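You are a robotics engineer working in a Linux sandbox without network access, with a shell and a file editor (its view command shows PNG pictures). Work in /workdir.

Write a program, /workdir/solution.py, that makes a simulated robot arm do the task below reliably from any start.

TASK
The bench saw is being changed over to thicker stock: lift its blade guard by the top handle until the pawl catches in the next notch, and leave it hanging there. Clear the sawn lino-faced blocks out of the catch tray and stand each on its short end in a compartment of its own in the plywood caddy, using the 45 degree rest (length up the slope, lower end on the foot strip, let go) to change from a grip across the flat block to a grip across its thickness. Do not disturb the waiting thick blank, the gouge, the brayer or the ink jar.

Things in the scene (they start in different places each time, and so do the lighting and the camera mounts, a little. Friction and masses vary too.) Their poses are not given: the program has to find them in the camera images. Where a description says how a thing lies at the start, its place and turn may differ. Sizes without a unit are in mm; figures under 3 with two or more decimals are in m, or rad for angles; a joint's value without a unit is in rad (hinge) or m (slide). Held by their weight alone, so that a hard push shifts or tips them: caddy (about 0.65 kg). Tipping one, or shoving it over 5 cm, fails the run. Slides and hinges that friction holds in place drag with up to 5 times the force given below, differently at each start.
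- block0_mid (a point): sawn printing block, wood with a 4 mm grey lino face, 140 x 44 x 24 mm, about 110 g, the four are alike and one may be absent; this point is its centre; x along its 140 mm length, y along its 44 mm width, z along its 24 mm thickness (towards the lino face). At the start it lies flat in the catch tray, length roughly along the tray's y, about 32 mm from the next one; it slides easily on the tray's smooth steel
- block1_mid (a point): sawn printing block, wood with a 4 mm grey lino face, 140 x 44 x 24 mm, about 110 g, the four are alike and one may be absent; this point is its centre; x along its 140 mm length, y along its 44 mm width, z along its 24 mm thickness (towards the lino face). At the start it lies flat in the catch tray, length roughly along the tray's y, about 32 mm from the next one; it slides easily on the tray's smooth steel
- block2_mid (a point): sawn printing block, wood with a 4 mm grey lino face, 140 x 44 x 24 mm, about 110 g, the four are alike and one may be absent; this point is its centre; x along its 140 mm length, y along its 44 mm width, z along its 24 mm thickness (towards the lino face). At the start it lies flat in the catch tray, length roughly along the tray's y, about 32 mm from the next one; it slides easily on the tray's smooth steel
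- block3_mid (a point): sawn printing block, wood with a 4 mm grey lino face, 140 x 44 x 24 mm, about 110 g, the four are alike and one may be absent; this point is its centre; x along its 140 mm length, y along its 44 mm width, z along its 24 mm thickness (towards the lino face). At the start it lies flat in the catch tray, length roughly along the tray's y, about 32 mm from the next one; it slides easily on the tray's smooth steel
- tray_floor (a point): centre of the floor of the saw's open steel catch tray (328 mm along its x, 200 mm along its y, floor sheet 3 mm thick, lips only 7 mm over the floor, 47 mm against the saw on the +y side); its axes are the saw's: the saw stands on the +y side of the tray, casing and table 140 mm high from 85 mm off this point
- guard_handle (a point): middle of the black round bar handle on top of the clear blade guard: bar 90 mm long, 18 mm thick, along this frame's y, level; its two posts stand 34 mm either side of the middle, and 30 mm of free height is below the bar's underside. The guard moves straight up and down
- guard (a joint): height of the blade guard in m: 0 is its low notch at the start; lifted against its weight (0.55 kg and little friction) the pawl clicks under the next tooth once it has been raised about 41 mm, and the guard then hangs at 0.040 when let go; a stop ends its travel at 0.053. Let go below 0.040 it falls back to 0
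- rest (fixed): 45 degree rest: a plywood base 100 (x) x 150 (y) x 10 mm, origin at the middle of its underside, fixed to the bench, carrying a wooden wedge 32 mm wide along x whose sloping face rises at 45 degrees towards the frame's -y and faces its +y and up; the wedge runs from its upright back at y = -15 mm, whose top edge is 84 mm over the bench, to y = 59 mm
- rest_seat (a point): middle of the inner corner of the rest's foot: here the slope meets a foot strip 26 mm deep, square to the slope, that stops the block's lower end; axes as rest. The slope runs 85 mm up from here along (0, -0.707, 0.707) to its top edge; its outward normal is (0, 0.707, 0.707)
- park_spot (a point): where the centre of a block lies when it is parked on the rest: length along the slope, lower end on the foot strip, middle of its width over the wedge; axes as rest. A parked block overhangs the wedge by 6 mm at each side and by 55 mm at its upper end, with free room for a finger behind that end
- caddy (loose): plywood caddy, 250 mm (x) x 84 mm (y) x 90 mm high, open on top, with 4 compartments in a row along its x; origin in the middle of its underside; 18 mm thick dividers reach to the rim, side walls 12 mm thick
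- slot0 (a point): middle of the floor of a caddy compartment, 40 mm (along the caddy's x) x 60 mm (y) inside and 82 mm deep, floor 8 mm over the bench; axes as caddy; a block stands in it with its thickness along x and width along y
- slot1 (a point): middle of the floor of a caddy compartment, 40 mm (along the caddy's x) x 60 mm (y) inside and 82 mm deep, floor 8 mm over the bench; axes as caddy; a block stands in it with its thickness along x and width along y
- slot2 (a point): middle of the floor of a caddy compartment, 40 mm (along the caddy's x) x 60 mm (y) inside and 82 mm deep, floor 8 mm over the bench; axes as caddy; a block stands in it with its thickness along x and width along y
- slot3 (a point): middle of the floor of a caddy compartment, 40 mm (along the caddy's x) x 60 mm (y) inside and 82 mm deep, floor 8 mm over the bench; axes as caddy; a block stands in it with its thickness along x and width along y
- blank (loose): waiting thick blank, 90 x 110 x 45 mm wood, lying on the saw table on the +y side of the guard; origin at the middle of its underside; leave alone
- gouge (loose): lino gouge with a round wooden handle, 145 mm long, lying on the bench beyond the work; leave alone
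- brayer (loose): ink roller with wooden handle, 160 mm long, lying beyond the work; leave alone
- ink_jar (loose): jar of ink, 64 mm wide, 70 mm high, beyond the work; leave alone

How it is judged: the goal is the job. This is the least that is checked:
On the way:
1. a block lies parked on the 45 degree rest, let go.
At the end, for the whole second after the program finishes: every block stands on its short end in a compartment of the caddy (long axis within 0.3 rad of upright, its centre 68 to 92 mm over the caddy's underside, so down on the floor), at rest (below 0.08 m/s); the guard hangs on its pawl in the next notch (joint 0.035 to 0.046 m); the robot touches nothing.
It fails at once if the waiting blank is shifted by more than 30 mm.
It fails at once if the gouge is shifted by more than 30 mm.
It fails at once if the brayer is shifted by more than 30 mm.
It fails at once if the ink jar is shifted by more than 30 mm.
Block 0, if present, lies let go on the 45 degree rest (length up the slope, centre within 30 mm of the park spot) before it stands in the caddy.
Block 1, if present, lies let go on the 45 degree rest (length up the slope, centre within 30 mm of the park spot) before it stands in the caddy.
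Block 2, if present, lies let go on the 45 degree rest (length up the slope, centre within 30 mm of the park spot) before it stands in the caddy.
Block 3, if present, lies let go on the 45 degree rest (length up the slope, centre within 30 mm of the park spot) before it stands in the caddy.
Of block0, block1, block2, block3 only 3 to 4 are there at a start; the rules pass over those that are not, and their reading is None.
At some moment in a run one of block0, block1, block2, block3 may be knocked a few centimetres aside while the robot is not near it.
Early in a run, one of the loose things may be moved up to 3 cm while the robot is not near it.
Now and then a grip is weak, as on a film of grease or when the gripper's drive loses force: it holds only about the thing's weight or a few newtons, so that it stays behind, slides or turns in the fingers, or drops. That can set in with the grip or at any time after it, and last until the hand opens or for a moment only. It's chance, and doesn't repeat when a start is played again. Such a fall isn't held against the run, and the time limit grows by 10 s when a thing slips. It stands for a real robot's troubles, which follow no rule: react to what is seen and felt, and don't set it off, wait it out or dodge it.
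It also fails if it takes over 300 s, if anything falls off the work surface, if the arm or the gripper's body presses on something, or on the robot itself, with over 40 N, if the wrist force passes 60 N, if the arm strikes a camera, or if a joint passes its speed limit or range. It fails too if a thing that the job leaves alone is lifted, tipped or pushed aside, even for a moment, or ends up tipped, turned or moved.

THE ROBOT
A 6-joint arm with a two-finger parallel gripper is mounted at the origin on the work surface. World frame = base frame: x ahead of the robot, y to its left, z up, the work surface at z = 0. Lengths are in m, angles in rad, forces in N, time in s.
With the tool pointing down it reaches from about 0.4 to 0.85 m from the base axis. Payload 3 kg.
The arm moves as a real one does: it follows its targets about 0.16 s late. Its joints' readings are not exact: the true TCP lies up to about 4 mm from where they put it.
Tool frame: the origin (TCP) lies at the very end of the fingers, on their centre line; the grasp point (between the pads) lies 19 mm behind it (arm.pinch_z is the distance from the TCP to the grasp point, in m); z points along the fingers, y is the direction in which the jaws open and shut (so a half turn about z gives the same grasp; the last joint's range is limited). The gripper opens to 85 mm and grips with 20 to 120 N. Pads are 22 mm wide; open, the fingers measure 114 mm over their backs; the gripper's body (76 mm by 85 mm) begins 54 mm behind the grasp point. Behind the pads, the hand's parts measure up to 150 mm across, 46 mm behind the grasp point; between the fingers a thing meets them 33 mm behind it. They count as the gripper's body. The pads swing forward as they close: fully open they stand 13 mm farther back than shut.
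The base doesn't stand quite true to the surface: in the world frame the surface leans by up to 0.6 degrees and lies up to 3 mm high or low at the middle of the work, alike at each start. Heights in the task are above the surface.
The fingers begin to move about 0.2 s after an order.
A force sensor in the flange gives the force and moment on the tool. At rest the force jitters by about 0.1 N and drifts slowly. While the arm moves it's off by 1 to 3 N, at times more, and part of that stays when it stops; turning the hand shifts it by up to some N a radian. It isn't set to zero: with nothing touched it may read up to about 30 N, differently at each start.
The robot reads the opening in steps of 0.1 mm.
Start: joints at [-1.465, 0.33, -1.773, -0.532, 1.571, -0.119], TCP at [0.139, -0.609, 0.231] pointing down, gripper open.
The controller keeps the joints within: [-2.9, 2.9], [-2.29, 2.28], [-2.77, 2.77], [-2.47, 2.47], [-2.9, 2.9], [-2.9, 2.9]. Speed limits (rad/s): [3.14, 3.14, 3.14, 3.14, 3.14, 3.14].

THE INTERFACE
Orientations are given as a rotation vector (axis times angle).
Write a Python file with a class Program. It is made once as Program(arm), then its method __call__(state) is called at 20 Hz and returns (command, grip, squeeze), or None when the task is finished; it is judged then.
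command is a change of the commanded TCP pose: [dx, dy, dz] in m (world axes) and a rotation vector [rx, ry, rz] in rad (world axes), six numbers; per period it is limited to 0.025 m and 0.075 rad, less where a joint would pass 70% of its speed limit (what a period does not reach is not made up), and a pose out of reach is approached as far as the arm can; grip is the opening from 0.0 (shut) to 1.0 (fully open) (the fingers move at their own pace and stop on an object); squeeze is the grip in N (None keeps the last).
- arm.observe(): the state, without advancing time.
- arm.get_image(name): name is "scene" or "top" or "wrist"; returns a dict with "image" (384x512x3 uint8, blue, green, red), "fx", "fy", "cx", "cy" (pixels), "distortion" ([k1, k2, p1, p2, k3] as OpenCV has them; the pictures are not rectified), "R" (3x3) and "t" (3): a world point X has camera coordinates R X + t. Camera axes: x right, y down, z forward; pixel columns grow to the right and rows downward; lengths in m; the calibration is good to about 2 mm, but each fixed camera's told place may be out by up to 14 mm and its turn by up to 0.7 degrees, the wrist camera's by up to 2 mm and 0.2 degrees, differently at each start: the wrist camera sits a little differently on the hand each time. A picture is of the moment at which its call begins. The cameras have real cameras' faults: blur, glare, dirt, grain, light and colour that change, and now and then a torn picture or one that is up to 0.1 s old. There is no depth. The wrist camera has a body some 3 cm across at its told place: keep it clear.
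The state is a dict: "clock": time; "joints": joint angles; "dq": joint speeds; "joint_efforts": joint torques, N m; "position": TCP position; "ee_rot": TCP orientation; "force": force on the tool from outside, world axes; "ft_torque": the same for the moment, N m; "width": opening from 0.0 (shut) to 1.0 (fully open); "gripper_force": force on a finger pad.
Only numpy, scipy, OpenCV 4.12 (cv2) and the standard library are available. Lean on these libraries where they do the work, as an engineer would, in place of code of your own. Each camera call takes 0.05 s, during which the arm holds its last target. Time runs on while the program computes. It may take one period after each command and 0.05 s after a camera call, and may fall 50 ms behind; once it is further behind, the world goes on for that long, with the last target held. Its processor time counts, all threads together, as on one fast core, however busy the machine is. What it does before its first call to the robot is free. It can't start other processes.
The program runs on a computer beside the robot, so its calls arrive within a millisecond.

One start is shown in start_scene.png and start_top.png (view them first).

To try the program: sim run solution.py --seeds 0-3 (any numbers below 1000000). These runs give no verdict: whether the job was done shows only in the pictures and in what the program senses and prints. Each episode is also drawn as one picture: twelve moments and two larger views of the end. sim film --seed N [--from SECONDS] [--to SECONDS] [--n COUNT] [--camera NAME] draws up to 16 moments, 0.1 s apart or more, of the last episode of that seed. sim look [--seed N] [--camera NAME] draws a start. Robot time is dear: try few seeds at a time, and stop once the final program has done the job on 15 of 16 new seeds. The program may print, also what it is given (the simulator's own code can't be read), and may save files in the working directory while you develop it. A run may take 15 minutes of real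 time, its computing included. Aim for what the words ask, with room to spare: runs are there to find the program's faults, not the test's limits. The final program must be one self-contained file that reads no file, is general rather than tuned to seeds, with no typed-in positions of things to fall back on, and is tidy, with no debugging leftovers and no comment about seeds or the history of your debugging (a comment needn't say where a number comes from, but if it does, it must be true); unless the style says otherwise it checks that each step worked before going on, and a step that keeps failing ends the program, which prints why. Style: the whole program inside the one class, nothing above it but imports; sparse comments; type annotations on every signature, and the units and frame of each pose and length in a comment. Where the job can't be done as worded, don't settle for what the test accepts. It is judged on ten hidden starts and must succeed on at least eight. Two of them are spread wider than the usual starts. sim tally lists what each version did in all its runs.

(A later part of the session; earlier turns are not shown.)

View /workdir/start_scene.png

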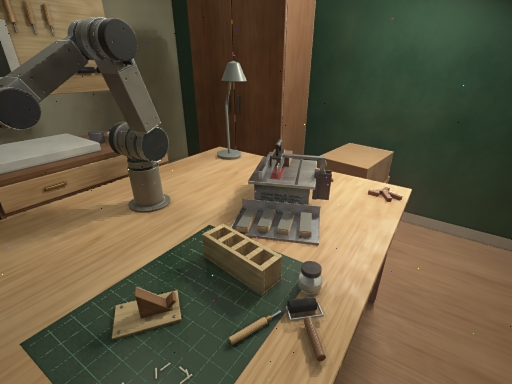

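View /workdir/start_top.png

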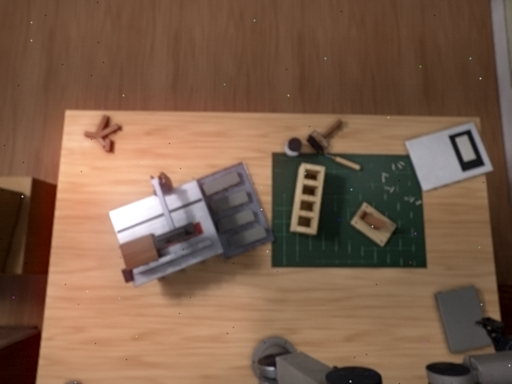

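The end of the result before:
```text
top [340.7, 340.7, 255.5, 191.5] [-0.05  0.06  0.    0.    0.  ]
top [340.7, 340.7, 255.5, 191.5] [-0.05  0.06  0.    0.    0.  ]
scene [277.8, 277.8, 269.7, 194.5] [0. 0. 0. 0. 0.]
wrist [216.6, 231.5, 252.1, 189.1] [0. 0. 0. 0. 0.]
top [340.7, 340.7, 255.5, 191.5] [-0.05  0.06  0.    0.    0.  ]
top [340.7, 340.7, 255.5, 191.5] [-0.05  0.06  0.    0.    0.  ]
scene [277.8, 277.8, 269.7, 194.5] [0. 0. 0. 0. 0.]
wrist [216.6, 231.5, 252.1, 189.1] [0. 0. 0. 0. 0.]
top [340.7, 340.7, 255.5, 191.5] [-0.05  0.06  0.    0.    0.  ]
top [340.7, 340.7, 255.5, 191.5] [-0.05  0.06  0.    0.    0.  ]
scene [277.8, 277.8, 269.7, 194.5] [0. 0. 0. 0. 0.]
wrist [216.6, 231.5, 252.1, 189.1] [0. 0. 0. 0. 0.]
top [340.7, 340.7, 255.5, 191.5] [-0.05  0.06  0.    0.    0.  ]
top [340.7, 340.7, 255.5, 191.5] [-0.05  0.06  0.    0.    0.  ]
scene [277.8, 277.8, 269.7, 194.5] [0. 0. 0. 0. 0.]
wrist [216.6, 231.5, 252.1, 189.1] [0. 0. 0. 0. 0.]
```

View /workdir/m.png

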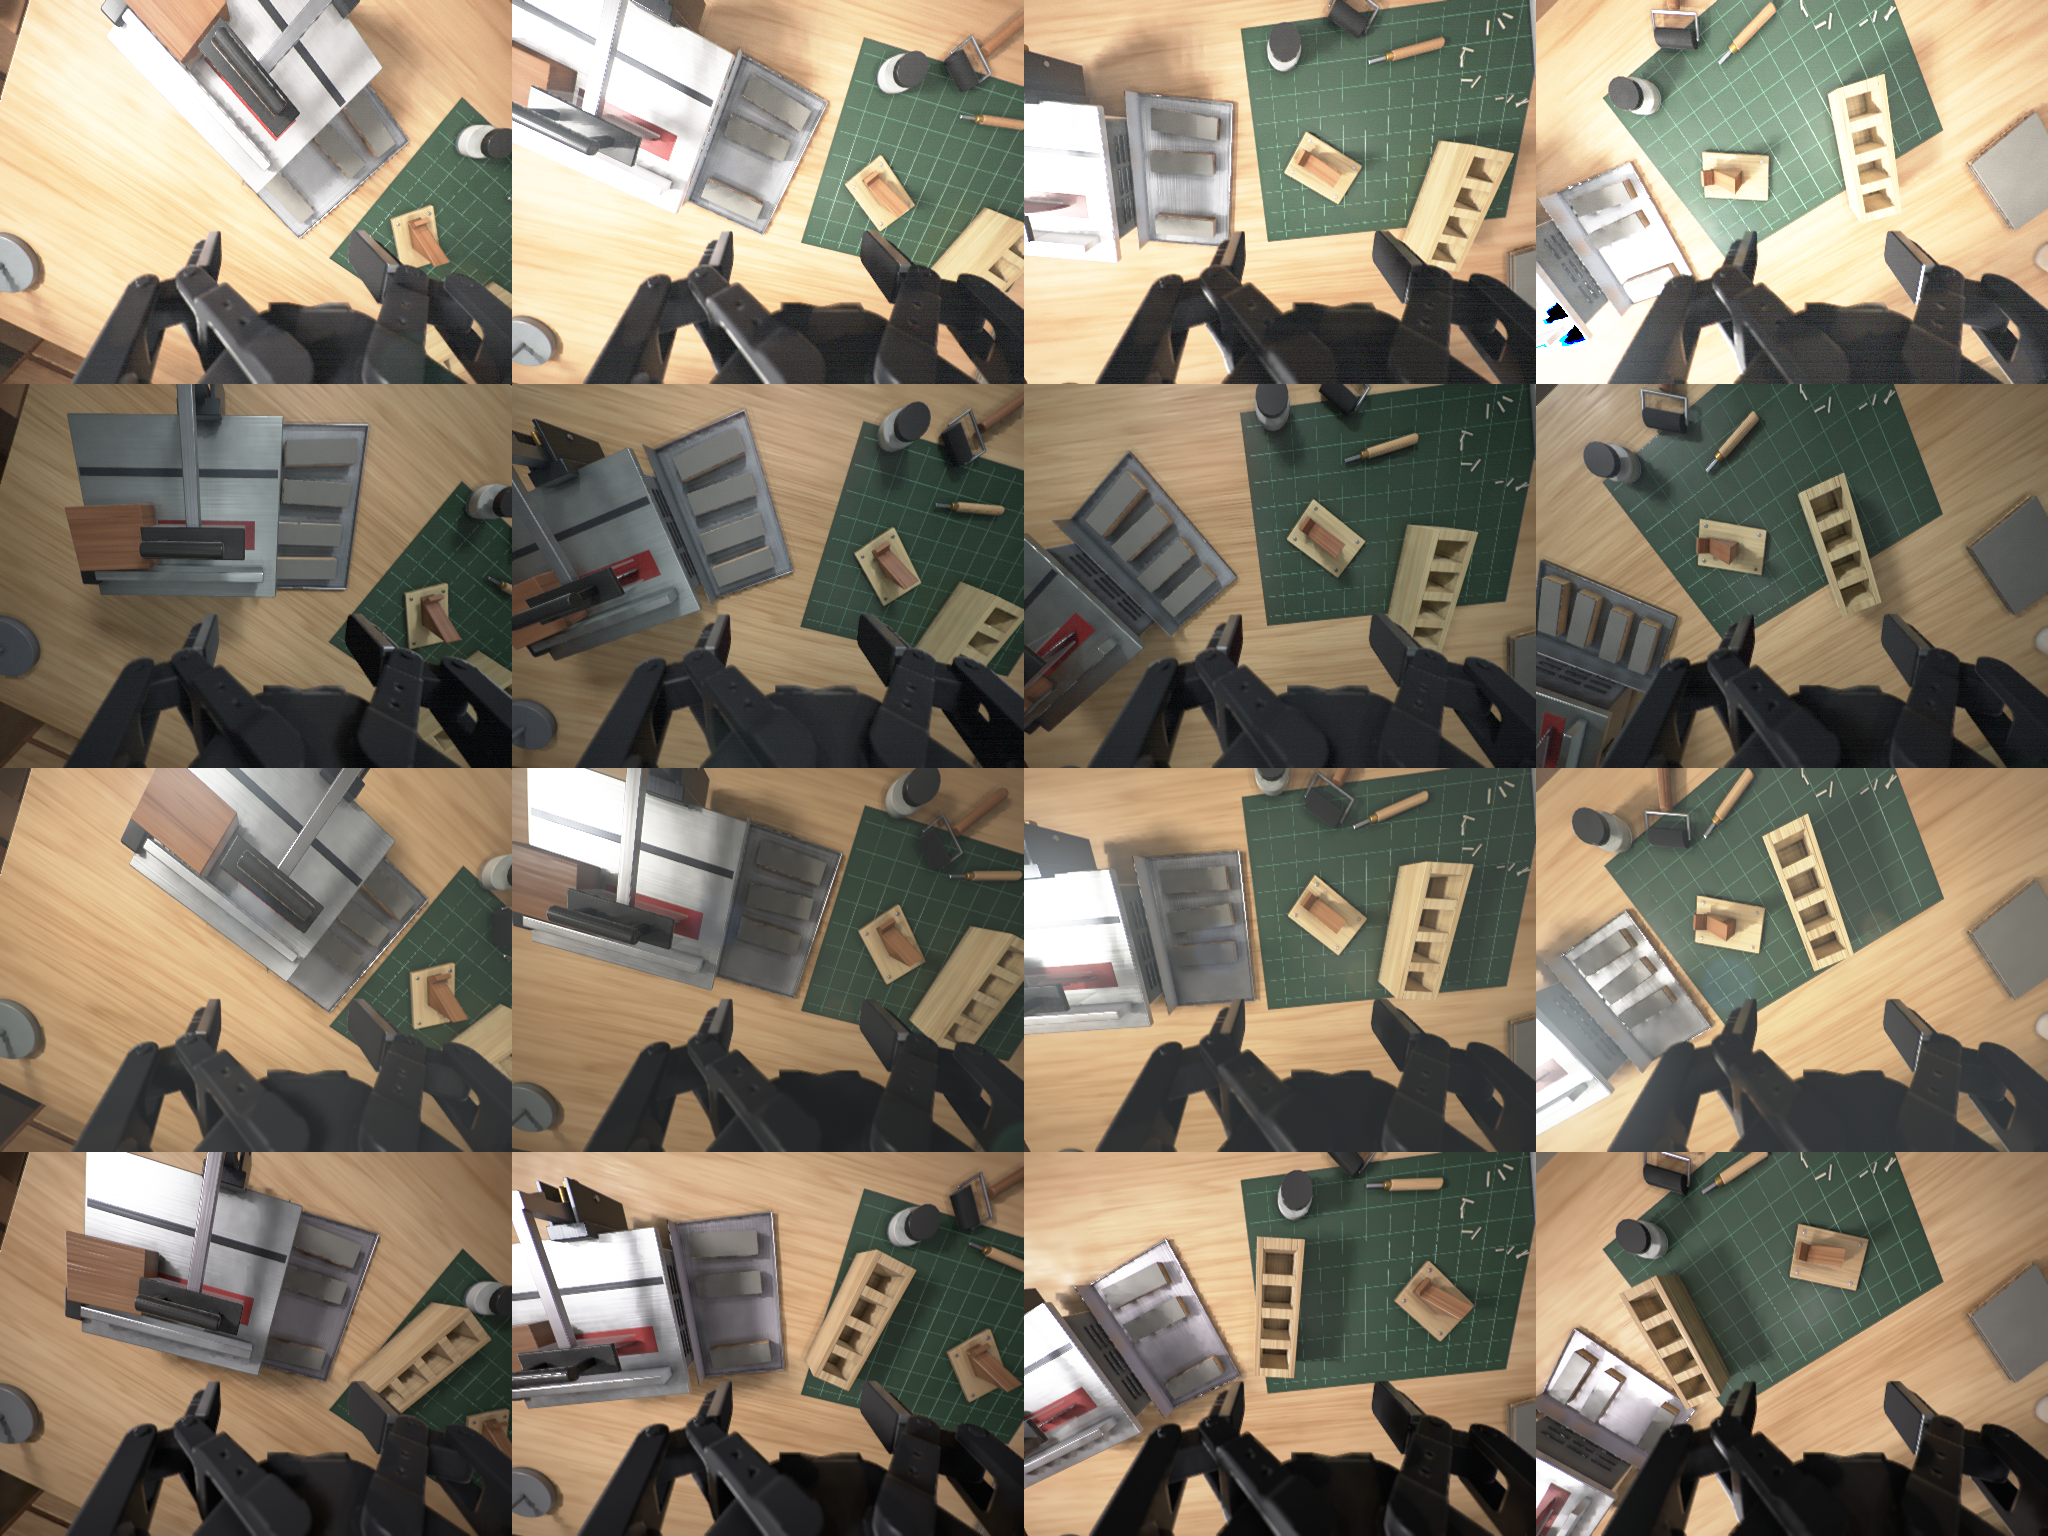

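```bash
cd /workdir; python3 -c "
import cv2,numpy as np,pickle
def ortho(d,h,x0,x1,y0,y1,r):
    X,Y=np.meshgrid(np.arange(x1,x0,-r),np.arange(y1,y0,-r),indexing='ij')
    P=np.stack([X,Y,0*X+h],-1)@d['R'].T+d['t']
    return cv2.remap(d['image'],(P[...,0]/P[...,2]*d['fx']+d['cx']).astype('f4'),(P[...,1]/P[...,2]*d['fy']+d['cy']).astype('f4'),cv2.INTER_CUBIC)
rows=[]
for k in ['00110be1','00051a68']:
    log,im=pickle.load(open(f'data/sv_{k}.pkl','rb'))
    rows.append(np.hstack([ortho(im[i][1],.027,.35,.85,-.05,.35,.0007) for i in (6,5,4)]))
cv2.imwrite('m.png',np.vstack(rows))
log,im=pickle.load(open(f'data/sv_003bf2e8.pkl','rb'))
a=[cv2.resize(c,None,fx=3,fy=3,interpolation=cv2.INTER_CUBIC) for c in (im[6][1]['image'][:260,50:350],im[5][1]['image'][:260,0:300],im[4][1]['image'][:260,200:500],im[3][1]['image'][:260,60:360])]
cv2.imwrite('m2.png',np.vstack([np.hstack(a[:2]),np.hstack(a[2:])]))
"
```

View /workdir/m.png

View /workdir/m2.png

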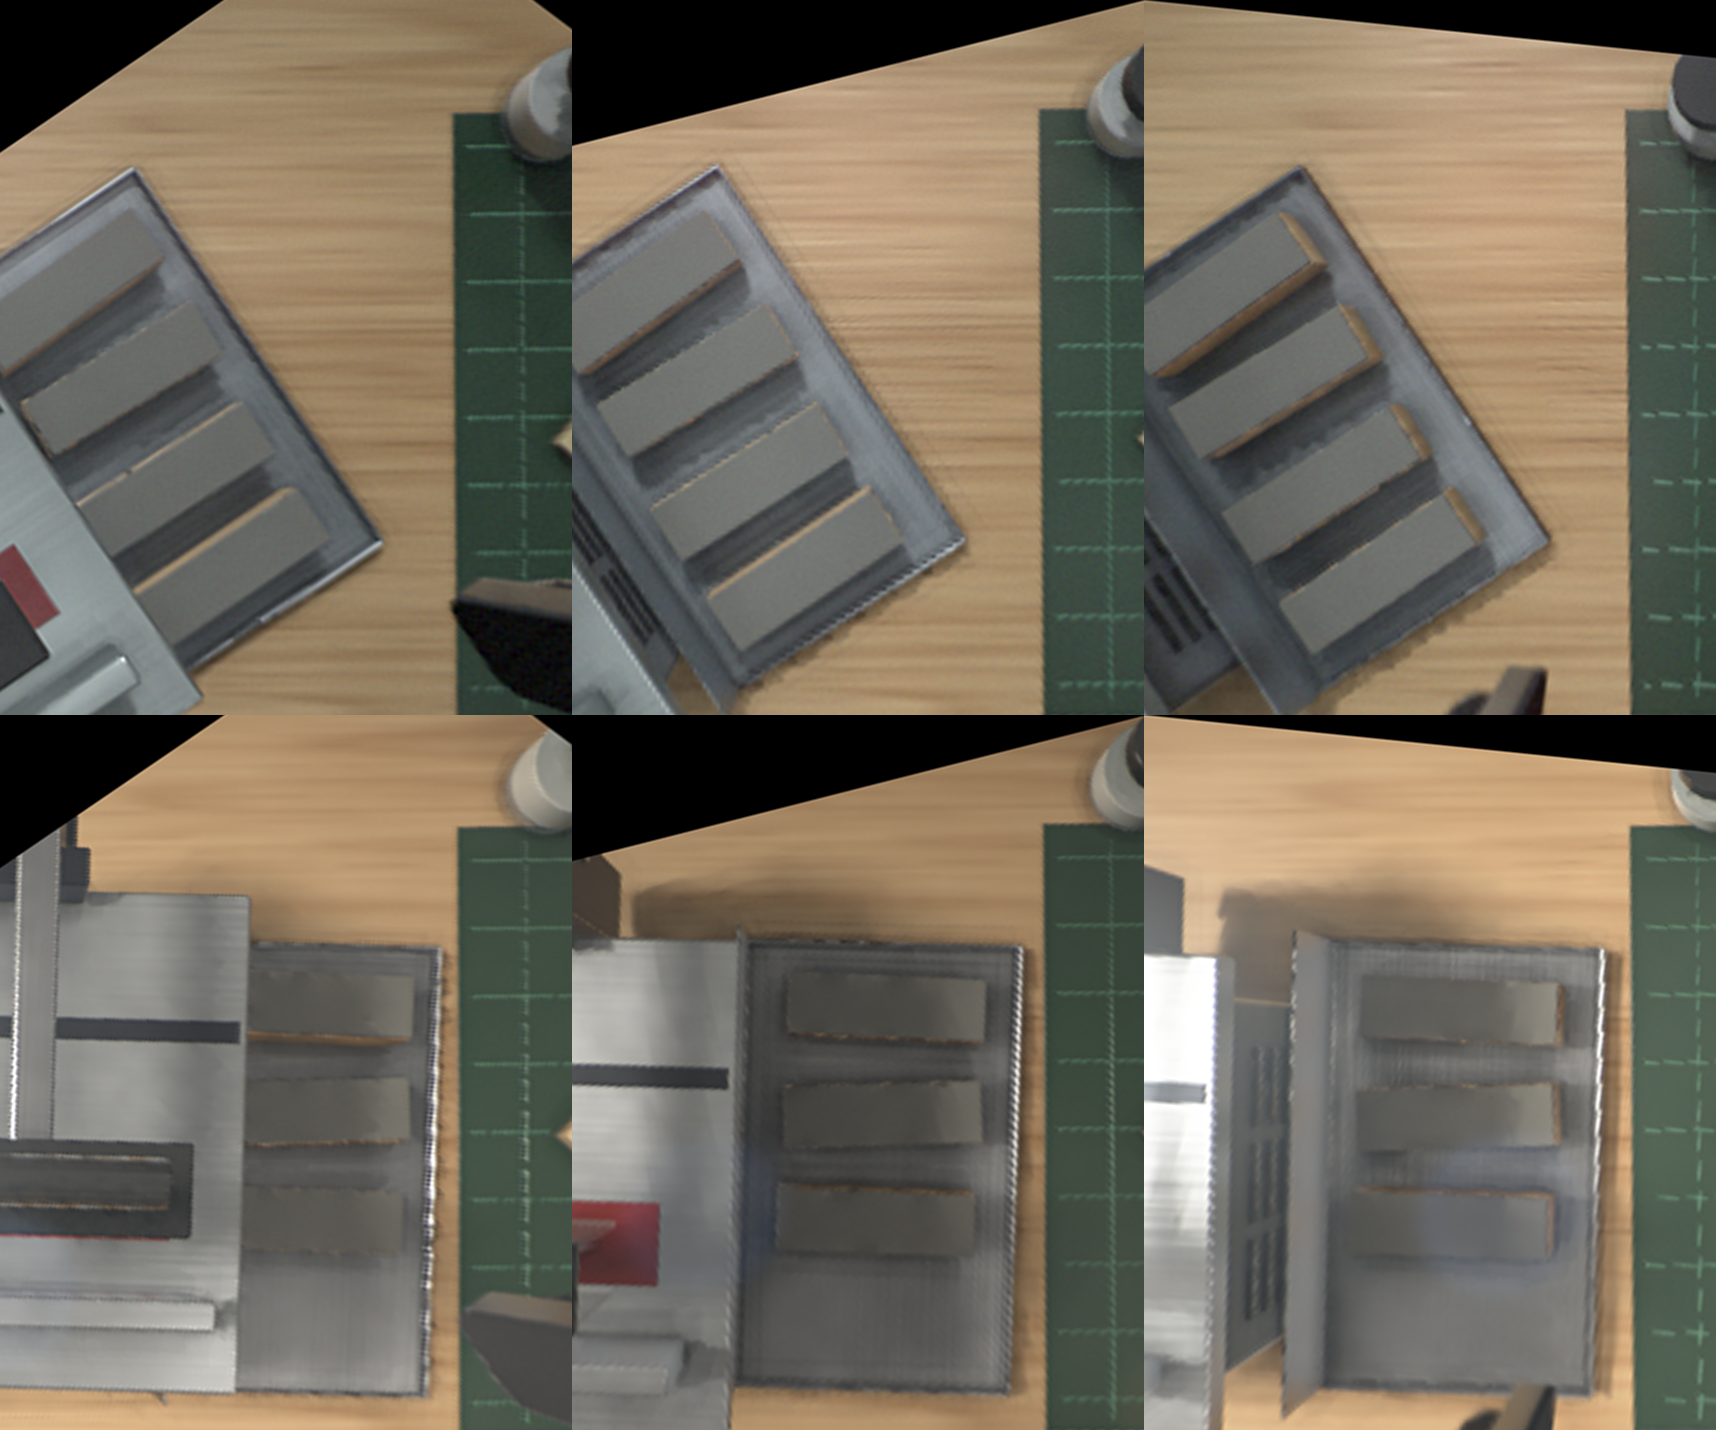

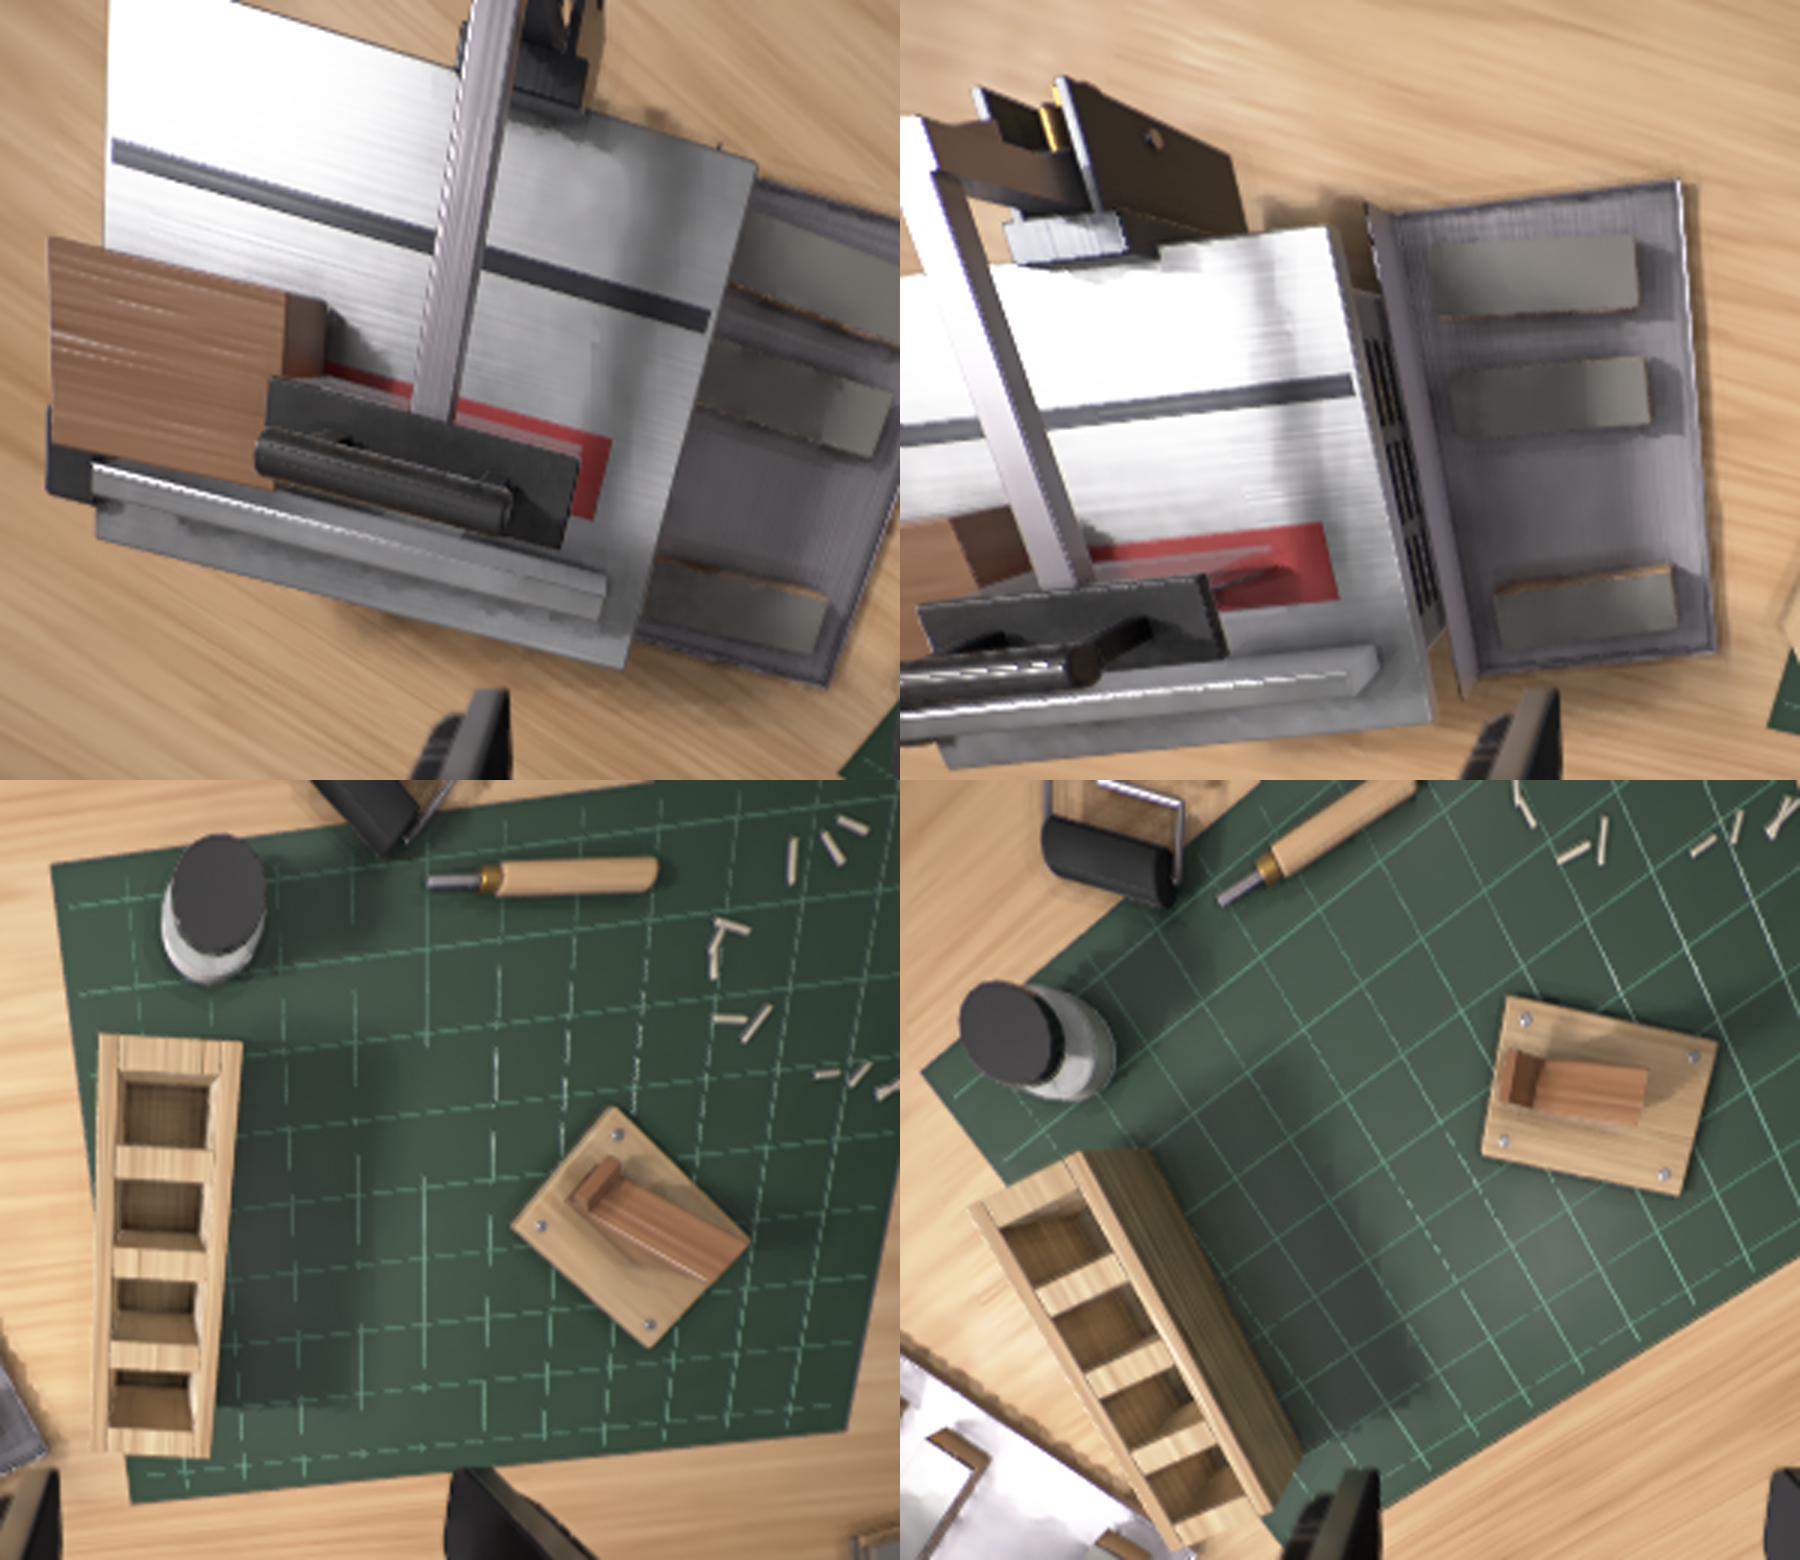

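```bash
cd /workdir; cat > dev/vis.py <<'E'
import itertools
import cv2
import numpy as np
from scipy.ndimage import maximum_filter
from scipy.spatial import ConvexHull
from scipy.spatial.transform import Rotation


class Vis:
    def __init__(self):
        self.make_models()

    @staticmethod
    def pose(p=(0, 0, 0), turn=(0, 0, 0)):
        T = np.eye(4)
        T[:3, :3] = cv2.Rodrigues(np.array(turn, float))[0]
        T[:3, 3] = p
        return T

    @staticmethod
    def apply(T, X):
        return np.asarray(X) @ T[:3, :3].T + T[:3, 3]

    @staticmethod
    def box(lo, hi):
        return np.array(list(itertools.product(*zip(lo, hi))), float)

    @staticmethod
    def box_edges(c):
        return [(c[i], c[i | b]) for i in range(8) for b in (1, 2, 4) if not i & b]

    @staticmethod
    def ring(x0, x1, y0, y1, z):
        c = [(x0, y0, z), (x1, y0, z), (x1, y1, z), (x0, y1, z)]
        return [(c[i], c[(i + 1) % 4]) for i in range(4)]

    @staticmethod
    def model(edges, solids, outline, piece=22):
        pts = []
        for a, b in np.array(edges, float):
            n = max(1, round(np.linalg.norm(b - a) / piece))
            s = (np.arange(n)[:, None] + np.linspace(0.15, 0.85, 7)) / n
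            pts.append(a + s[..., None] * (b - a))
        return dict(pts=np.concatenate(pts) / 1000, outline=np.array(outline, float) / 1000,
                    solids=[np.unique(ConvexHull(np.array(s) / 1000).equations.round(6), axis=0) for s in solids])

    def make_models(self):
        box, ring, edges = self.box, self.ring, self.box_edges
        body = box((-70, -22, -12), (70, 22, 12))
        self.block = self.model(edges(body), [body], ring(-70, 70, -22, 22, 12), 18)
        rim = ring(-125, 125, -42, 42, 90)
        for x in (-87, -29, 29, 87):
            rim += ring(x - 20, x + 20, -30, 30, 90)
        body = box((-125, -42, 0), (125, 42, 90))
        self.caddy_model = self.model(rim + [e for e in edges(body) if e[0][2] == 0], [body], rim)
        base = box((-50, -75, 0), (50, 75, 10))
        side = [(-15, 10), (-15, 84), (45.1, 23.9), (63.5, 42.3), (69.1, 36.6), (50.8, 18.2), (59, 10)]
        wedge = [((x, *side[i]), (x, *side[i + 1])) for x in (-16, 16) for i in range(5)]
        wedge += [((-16, *s), (16, *s)) for s in side[:5]] + [((x, -15, 10), (x, 59, 10)) for x in (-16, 16)]
        solids = [[(x, *side[i]) for x in (-16, 16) for i in part] for part in ((0, 1, 6), (2, 3, 4, 5))]
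        top = ring(-50, 50, -75, 75, 10)
        self.rest_model = self.model(top + wedge, [base] + solids, top)
        lips = ring(-166, 166, -102, 102, 10)
        self.tray_model = self.model([lips[0], lips[1], lips[3], ((-166, 102, 50), (166, 102, 50))], [], [lips[0], lips[1], lips[3]], 30)

    def make_view(self, shot, width):
        light = np.log(cv2.GaussianBlur(shot["image"].astype(np.float32), (0, 0), 0.8) + 15)
        mix = np.array([[1 / 3, 1 / 3, 1 / 3], [-1.5, 0, 1.5], [-1, 2, -1]], np.float32)
        K = np.array([[shot["fx"], 0, shot["cx"]], [0, shot["fy"], shot["cy"]], [0, 0, 1]])
        R, t = np.array(shot["R"]), np.array(shot["t"])
        free = np.zeros(light.shape[:2], np.uint8)
        free[3:-3, 3:-3] = 1
        a, b = 282 - 68 * width, 290 + 62 * width
        hand = [(40, 384), (a - 105, 270), (a - 22, 222), (a + 14, 218), (a + 14, 270), (b - 10, 270), (b - 10, 218), (b + 22, 222), (b + 125, 265), (560, 330), (560, 384)]
        cv2.fillPoly(free, [np.array(hand, np.int32)], 0)
        return dict(image=shot["image"], colour=cv2.transform(light, mix), P=K @ np.c_[R, t], eye=-R.T @ t, free=free)

    @staticmethod
    def project(view, X):
        h = X @ view["P"][:, :3].T + view["P"][:, 3]
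        depth = np.maximum(h[..., 2:], 0.02)
        return h[..., :2] / depth, depth

    @staticmethod
    def sample(image, uv):
        flat = uv.reshape(len(uv), -1, 2).astype(np.float32)
        out = cv2.remap(image, flat, None, cv2.INTER_LINEAR)
        return out.reshape(uv.shape[:-1] + image.shape[2:])

    @staticmethod
    def hidden(eye, X, solids):
        out = np.zeros(len(X), bool)
        for faces in solids:
            gap = faces[:, :3] @ eye + faces[:, 3] + 0.0004
            rate = (X - eye) @ faces[:, :3].T
            s = -gap / np.where(np.abs(rate) < 1e-9, 1e-9, rate)
            out |= np.where(rate < 0, s, 0).max(1) < np.where(rate >= 0, s, 1).min(1).clip(max=1)
        return out

    def visible(self, view, model, T, others):
        mid = model["pts"][:, 3]
        eye = self.apply(np.linalg.inv(T), view["eye"])
        X = self.apply(T, model["pts"])
        uv = self.project(view, X)[0]
        ok = self.sample(view["free"], uv).min(1) > 0
        ok &= np.linalg.norm(uv[:, -1] - uv[:, 0], axis=1) > 1.5
        return ok & ~self.hidden(eye, mid, model["solids"]) & ~self.hidden(view["eye"], X[:, 3], others)

    def edge_profile(self, view, X, reach):
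        uv, depth = self.project(view, X)
        d = uv[:, -1] - uv[:, 0]
        normal = d[:, ::-1] * (1, -1) / np.linalg.norm(d, axis=1, keepdims=True)
        steps = np.arange(-reach - 1, reach + 1.1, 0.5)
        cut = self.sample(view["colour"], uv[:, :, None] + steps[:, None] * normal[:, None, None]).mean(1)
        strength = np.linalg.norm(cut[:, 2:] - cut[:, :-2], axis=2)
        P = view["P"][:, :3]
        slope = (normal @ P[:2] - (normal * uv[:, 3]).sum(1)[:, None] * P[2]) / depth[:, 3]
        return steps[1:-1], strength, slope

    def fit(self, model, start, views, spread, reach=6, others=()):
        T, moved, score = start.copy(), np.zeros(6), 0.0
        prior = np.diag(1 / np.square(spread))
        for r in (reach, reach, (reach + 2) / 2, 3, 2, 2):
            rows, gaps, weights = [], [], []
            for view in views:
                pts = model["pts"][self.visible(view, model, T, others)]
                if not len(pts):
                    continue
                steps, e, slope = self.edge_profile(view, self.apply(T, pts), np.ceil(r))
                a, b, c = e[:, :-2], e[:, 1:-1], e[:, 2:]
                at = steps[1:-1] + 0.25 * (c - a) / np.maximum(2 * b - a - c, 1e-6)
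                worth = ((b >= a) & (b > c)) * b / (b + 0.04) * np.exp(-np.square(steps[1:-1] / (0.8 * r)))
                best = np.arange(len(e)), worth.argmax(1)
                slope = slope @ T[:3, :3]
                rows.append(np.c_[slope, np.cross(pts[:, 3], slope)])
                gaps.append(np.clip(at[best], -r, r))
                weights.append(worth[best])
            if not rows:
                return T, 0.0
            J, gap, worth = np.concatenate(rows), np.concatenate(gaps), np.concatenate(weights)
            step = np.zeros(6)
            for _ in range(3):
                w = worth / (1 + np.square((gap - J @ step) / (0.35 * r)))
                step = np.linalg.solve(J.T @ (J * w[:, None]) + prior, J.T @ (w * gap) - prior @ moved)
            T, moved = T @ self.pose(step[:3], step[3:]), moved + step
            score = worth.sum() / (len(worth) + 4)
        return T, float(score)

    def search(self, outline, views, centre, half, cell, yaws, count):
        height = outline[0, 0, 2] + centre[2]
        pad = int(np.linalg.norm(outline[..., :2], axis=2).max() / cell) + 2
        size = (2 * np.array(half) / cell).astype(int) + 2 * pad
        corner = np.array(centre[:2]) - size * cell / 2
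        plane = np.array([[cell, 0, corner[0]], [0, cell, corner[1]], [0, 0, height], [0, 0, 1]])
        field, seen = 0, 0
        for view in views:
            flat, free = (cv2.warpPerspective(view[k], view["P"] @ plane, tuple(size), flags=cv2.INTER_LINEAR | cv2.WARP_INVERSE_MAP) for k in ("colour", "free"))
            gx, gy = (cv2.Sobel(flat, -1, *d, scale=1 / 8) for d in ((1, 0), (0, 1)))
            total = np.ones((1, 3), np.float32)
            c, s = cv2.transform(gx * gx - gy * gy, total), cv2.transform(2 * gx * gy, total)
            size2 = np.sqrt(np.hypot(c, s))
            free = cv2.erode(free, np.ones((3, 3)))
            field = field + np.dstack([c, s]) * (free / ((size2 + 0.04) * (size2 + 1e-4)))[..., None]
            seen = seen + free
        field = cv2.GaussianBlur((field / np.maximum(seen, 1)[..., None]).astype(np.float32), (0, 0), 0.7)
        maps = []
        for yaw in yaws:
            kernel = np.zeros((2 * pad + 1, 2 * pad + 1, 2), np.float32)
            ends = self.apply(self.pose(turn=(0, 0, yaw)), outline)[..., :2] / cell + pad
            length = 0
            for a, b in ends:
                n, angle = int(np.linalg.norm(b - a)), 2 * np.arctan2(*(b - a)[::-1])
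                i, j = np.linspace(a, b, n).round().astype(int).T
                np.add.at(kernel, (j, i), (-np.cos(angle), -np.sin(angle)))
                length += n
            maps.append(cv2.matchTemplate(field, kernel / length, cv2.TM_CCORR))
        maps = np.array(maps)
        best, which = maps.max(0), maps.argmax(0)
        j, i = np.nonzero(best == maximum_filter(best, 7))
        order = np.argsort(-best[j, i])[:count]
        self.dbg = best[j, i][order]
        return [self.pose((*(corner + cell * (np.array([i[k], j[k]]) + pad)), centre[2]), (0, 0, yaws[which[j[k], i[k]]])) for k in order]

    def draw(self, view, items, k=2):
        im = cv2.resize(view["image"], None, fx=k, fy=k, interpolation=cv2.INTER_CUBIC)
        for model, T in items:
            pts = model["pts"][self.visible(view, model, T, ())]
            if len(pts):
                for s in (self.project(view, self.apply(T, pts))[0] + .5) * k - .5:
                    cv2.line(im, tuple((s[1] * 16).astype(int)), tuple((s[-2] * 16).astype(int)), (255, 0, 255), 1, cv2.LINE_AA, 4)
        return im
E
cat > dev/t1.py <<'E'
import sys,pickle,time; sys.path.insert(0,'dev')
from vis import *
cv2.setNumThreads(1)
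np.set_printoptions(precision=4,suppress=True,linewidth=150)
V=Vis(); rows=[]; out={}
def f(T): return np.r_[T[:3,3],Rotation.from_matrix(T[:3,:3]).as_euler('xyz')]
for k in ['00439b18','00110be1','00051a68','003bf2e8']:
    log,im=pickle.load(open(f'data/sv_{k}.pkl','rb'))
    views=[V.make_view(d,s['width']) for n,d,s in im[3:]]
    items=[]
    for name,m,span,flip in (('tray',V.tray_model,2*np.pi,0),('caddy',V.caddy_model,np.pi,0),('rest',V.rest_model,np.pi,1)):
        t=time.time()
        c=V.search(m['outline'],views,(.58,0,0),(.25,.55),.004,np.arange(0,span,.05),4)
        t1=time.time()
        if flip: c+=[T@V.pose(turn=(0,0,np.pi)) for T in c]
        r=sorted([V.fit(m,T,views,(.03,.03,.005,.004,.004,.2),5) for T in c],key=lambda a:-a[1])
        print(name,V.dbg,np.array([a[1] for a in r]),f(r[0][0]),round(t1-t,2),round(time.time()-t1,2))
        items.append((m,r[0][0]))
    T=items[0][1]; yaw=f(T)[5]; out[k]=T
    c=V.search(V.block['outline'],views[1:3],T[:3,3]+[0,0,.015],(.17,.17),.002,yaw+np.pi/2+np.arange(-.5,.5,.04),8)
    print(V.dbg)
    for B in c:
        B,s=V.fit(V.block,B,views[1:3],(.03,.03,.003,.004,.004,.2),4)
        print('   ',round(s,2),f(np.linalg.inv(T)@B))
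        if s>.3: items.append((V.block,B))
    rows.append(np.hstack([V.draw(views[i],items)[:560] for i in (2,1)]))
cv2.imwrite('m.png',np.vstack(rows)); pickle.dump(out,open('data/trays.pkl','wb'))
E
OMP_NUM_THREADS=1 python3 dev/t1.py
```

View /workdir/m.png

```text
tray [0.6783 0.5335 0.5103 0.4932] [0.5544 0.4229 0.4129 0.4124] [ 0.5129  0.1804 -0.0004  0.0002 -0.0014 -0.1933] 5.7 0.1
caddy [0.4634 0.3408 0.3233 0.2631] [0.6014 0.5098 0.4952 0.4456] [ 0.4    -0.4051  0.0026 -0.0012  0.0009  2.8586] 1.39 0.09
rest [0.6716 0.4061 0.4038 0.3871] [0.5992 0.4699 0.4372 0.424  0.3786 0.3761 0.2673 0.2564] [ 0.4999 -0.1362  0.0059  0.0002  0.0008 -0.6082] 1.55 0.2
[0.5266 0.5111 0.4337 0.3745 0.3706 0.3688 0.3582 0.3322]
    0.62 [-0.1107  0.0021  0.0153  0.0014  0.0001  1.5824]
    0.6 [ 0.1146 -0.0044  0.0155  0.0013  0.0003  1.5134]
    0.54 [0.0376 0.0044 0.0152 0.0015 0.0002 1.6121]
    0.51 [ 0.1135 -0.0248  0.0156  0.0013  0.0002  1.514 ]
    0.51 [-0.1108  0.0232  0.0156  0.0014  0.0002  1.5841]
    0.51 [-0.11   -0.0278  0.0159  0.0014  0.0001  1.5815]
    0.47 [0.1156 0.0123 0.0166 0.0013 0.0002 1.5126]
    0.44 [0.0369 0.0237 0.0157 0.0015 0.0002 1.6134]
tray [0.7403 0.6826 0.5245 0.4956] [0.653  0.5326 0.4938 0.3623] [ 0.5462  0.2444 -0.0018 -0.002   0.0017  0.5851] 3.93 0.09
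caddy [0.5058 0.3863 0.3588 0.344 ] [0.582  0.5227 0.5036 0.4659] [ 0.4113 -0.3496  0.0033  0.0003  0.0007  2.977 ] 1.5 0.11
rest [0.6804 0.4871 0.4783 0.4533] [0.6698 0.5147 0.4026 0.3866 0.3836 0.3752 0.3673 0.3607] [ 0.5277 -0.1435  0.0058  0.0001  0.0003 -0.71  ] 1.59 0.19
[0.6186 0.6135 0.598  0.5554 0.4602 0.3545 0.3132 0.309 ]
    0.69 [-0.1121  0.0058  0.0155 -0.0021 -0.002   1.5729]
    0.67 [ 0.0417 -0.0023  0.0138 -0.0017 -0.002   1.529 ]
    0.67 [ 0.116  -0.0038  0.013  -0.0019 -0.0019  1.6057]
    0.57 [-0.0385  0.0074  0.0126 -0.0017 -0.0023  1.5528]
    0.56 [ 0.0428  0.0188  0.0136 -0.0016 -0.0022  1.5297]
    0.36 [-0.0025  0.0021  0.0158 -0.0016 -0.0022  1.5276]
    0.33 [-0.1378  0.0092  0.0138 -0.0016 -0.0022  1.5335]
    0.34 [ 0.0717 -0.0055  0.0137 -0.0017 -0.0021  1.6061]
tray [0.7035 0.6457 0.5558 0.5469] [0.542  0.4799 0.4401 0.4335] [ 0.5352  0.1352 -0.0008 -0.0012 -0.0006 -0.0288] 4.16 0.07
caddy [0.4926 0.3505 0.3475 0.2586] [0.6214 0.5312 0.4986 0.4366] [ 0.4978 -0.3283  0.0046  0.      0.0007  2.9883] 1.45 0.1
rest [0.6811 0.4439 0.4341 0.4204] [0.5958 0.4576 0.3834 0.3806 0.3395 0.3367 0.2805 0.2788] [ 0.543  -0.1461  0.0069  0.0002  0.0003 -0.7227] 1.78 0.19
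[0.4841 0.4304 0.4173 0.3914 0.3834 0.3436 0.3402 0.3288]
    0.54 [ 0.1092 -0.0013  0.0152  0.0006 -0.0011  1.5556]
    0.53 [ 0.0352 -0.0009  0.0151  0.0006 -0.0012  1.6225]
    0.52 [-0.0407  0.0018  0.0149  0.0006 -0.0011  1.5665]
    0.46 [ 0.1087 -0.0272  0.0157  0.0004 -0.0013  1.5516]
    0.49 [ 0.0364 -0.0272  0.0156  0.0006 -0.0013  1.617 ]
    0.25 [-0.1371 -0.0316  0.0146  0.0006 -0.0013  1.5616]
    0.44 [-0.0415 -0.0265  0.0157  0.0006 -0.0012  1.5475]
    0.43 [-0.0421  0.0153  0.0159  0.0006 -0.0013  1.5886]
tray [0.7153 0.5693 0.5188 0.5058] [0.5997 0.5321 0.4425 0.4146] [ 0.5076  0.2222  0.0001 -0.0006  0.0003  0.346 ] 4.42 0.07
caddy [0.552  0.3927 0.3722 0.2741] [0.5941 0.5215 0.4871 0.4439] [ 0.5426 -0.0343  0.0022 -0.0009  0.      2.9914] 1.18 0.1
rest [0.6782 0.4772 0.435  0.4159] [0.5712 0.4509 0.402  0.373  0.3722 0.3607 0.2965 0.2746] [ 0.5132 -0.386   0.0068  0.0005 -0.0009 -0.7473] 1.29 0.16
[0.5256 0.5246 0.4672 0.4167 0.3784 0.3708 0.3687 0.3287]
    0.64 [-0.1106 -0.0013  0.0148 -0.0001 -0.0005  1.6035]
    0.58 [ 0.117   0.0047  0.0139 -0.0001 -0.0005  1.5186]
    0.5 [ 0.041   0.0047  0.0143 -0.0003 -0.0004  1.5331]
    0.47 [ 0.1135 -0.0204  0.0155 -0.0003 -0.0006  1.4377]
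    0.47 [-0.1092 -0.0306  0.0156 -0.0001 -0.0006  1.6032]
    0.39 [ 0.0419  0.0205  0.015  -0.0003 -0.0007  1.5261]
    0.4 [ 0.04   -0.0183  0.0146 -0.0003 -0.0006  1.5208]
    0.29 [ 0.1358  0.0041  0.0142 -0.0003 -0.0005  1.5452]
```

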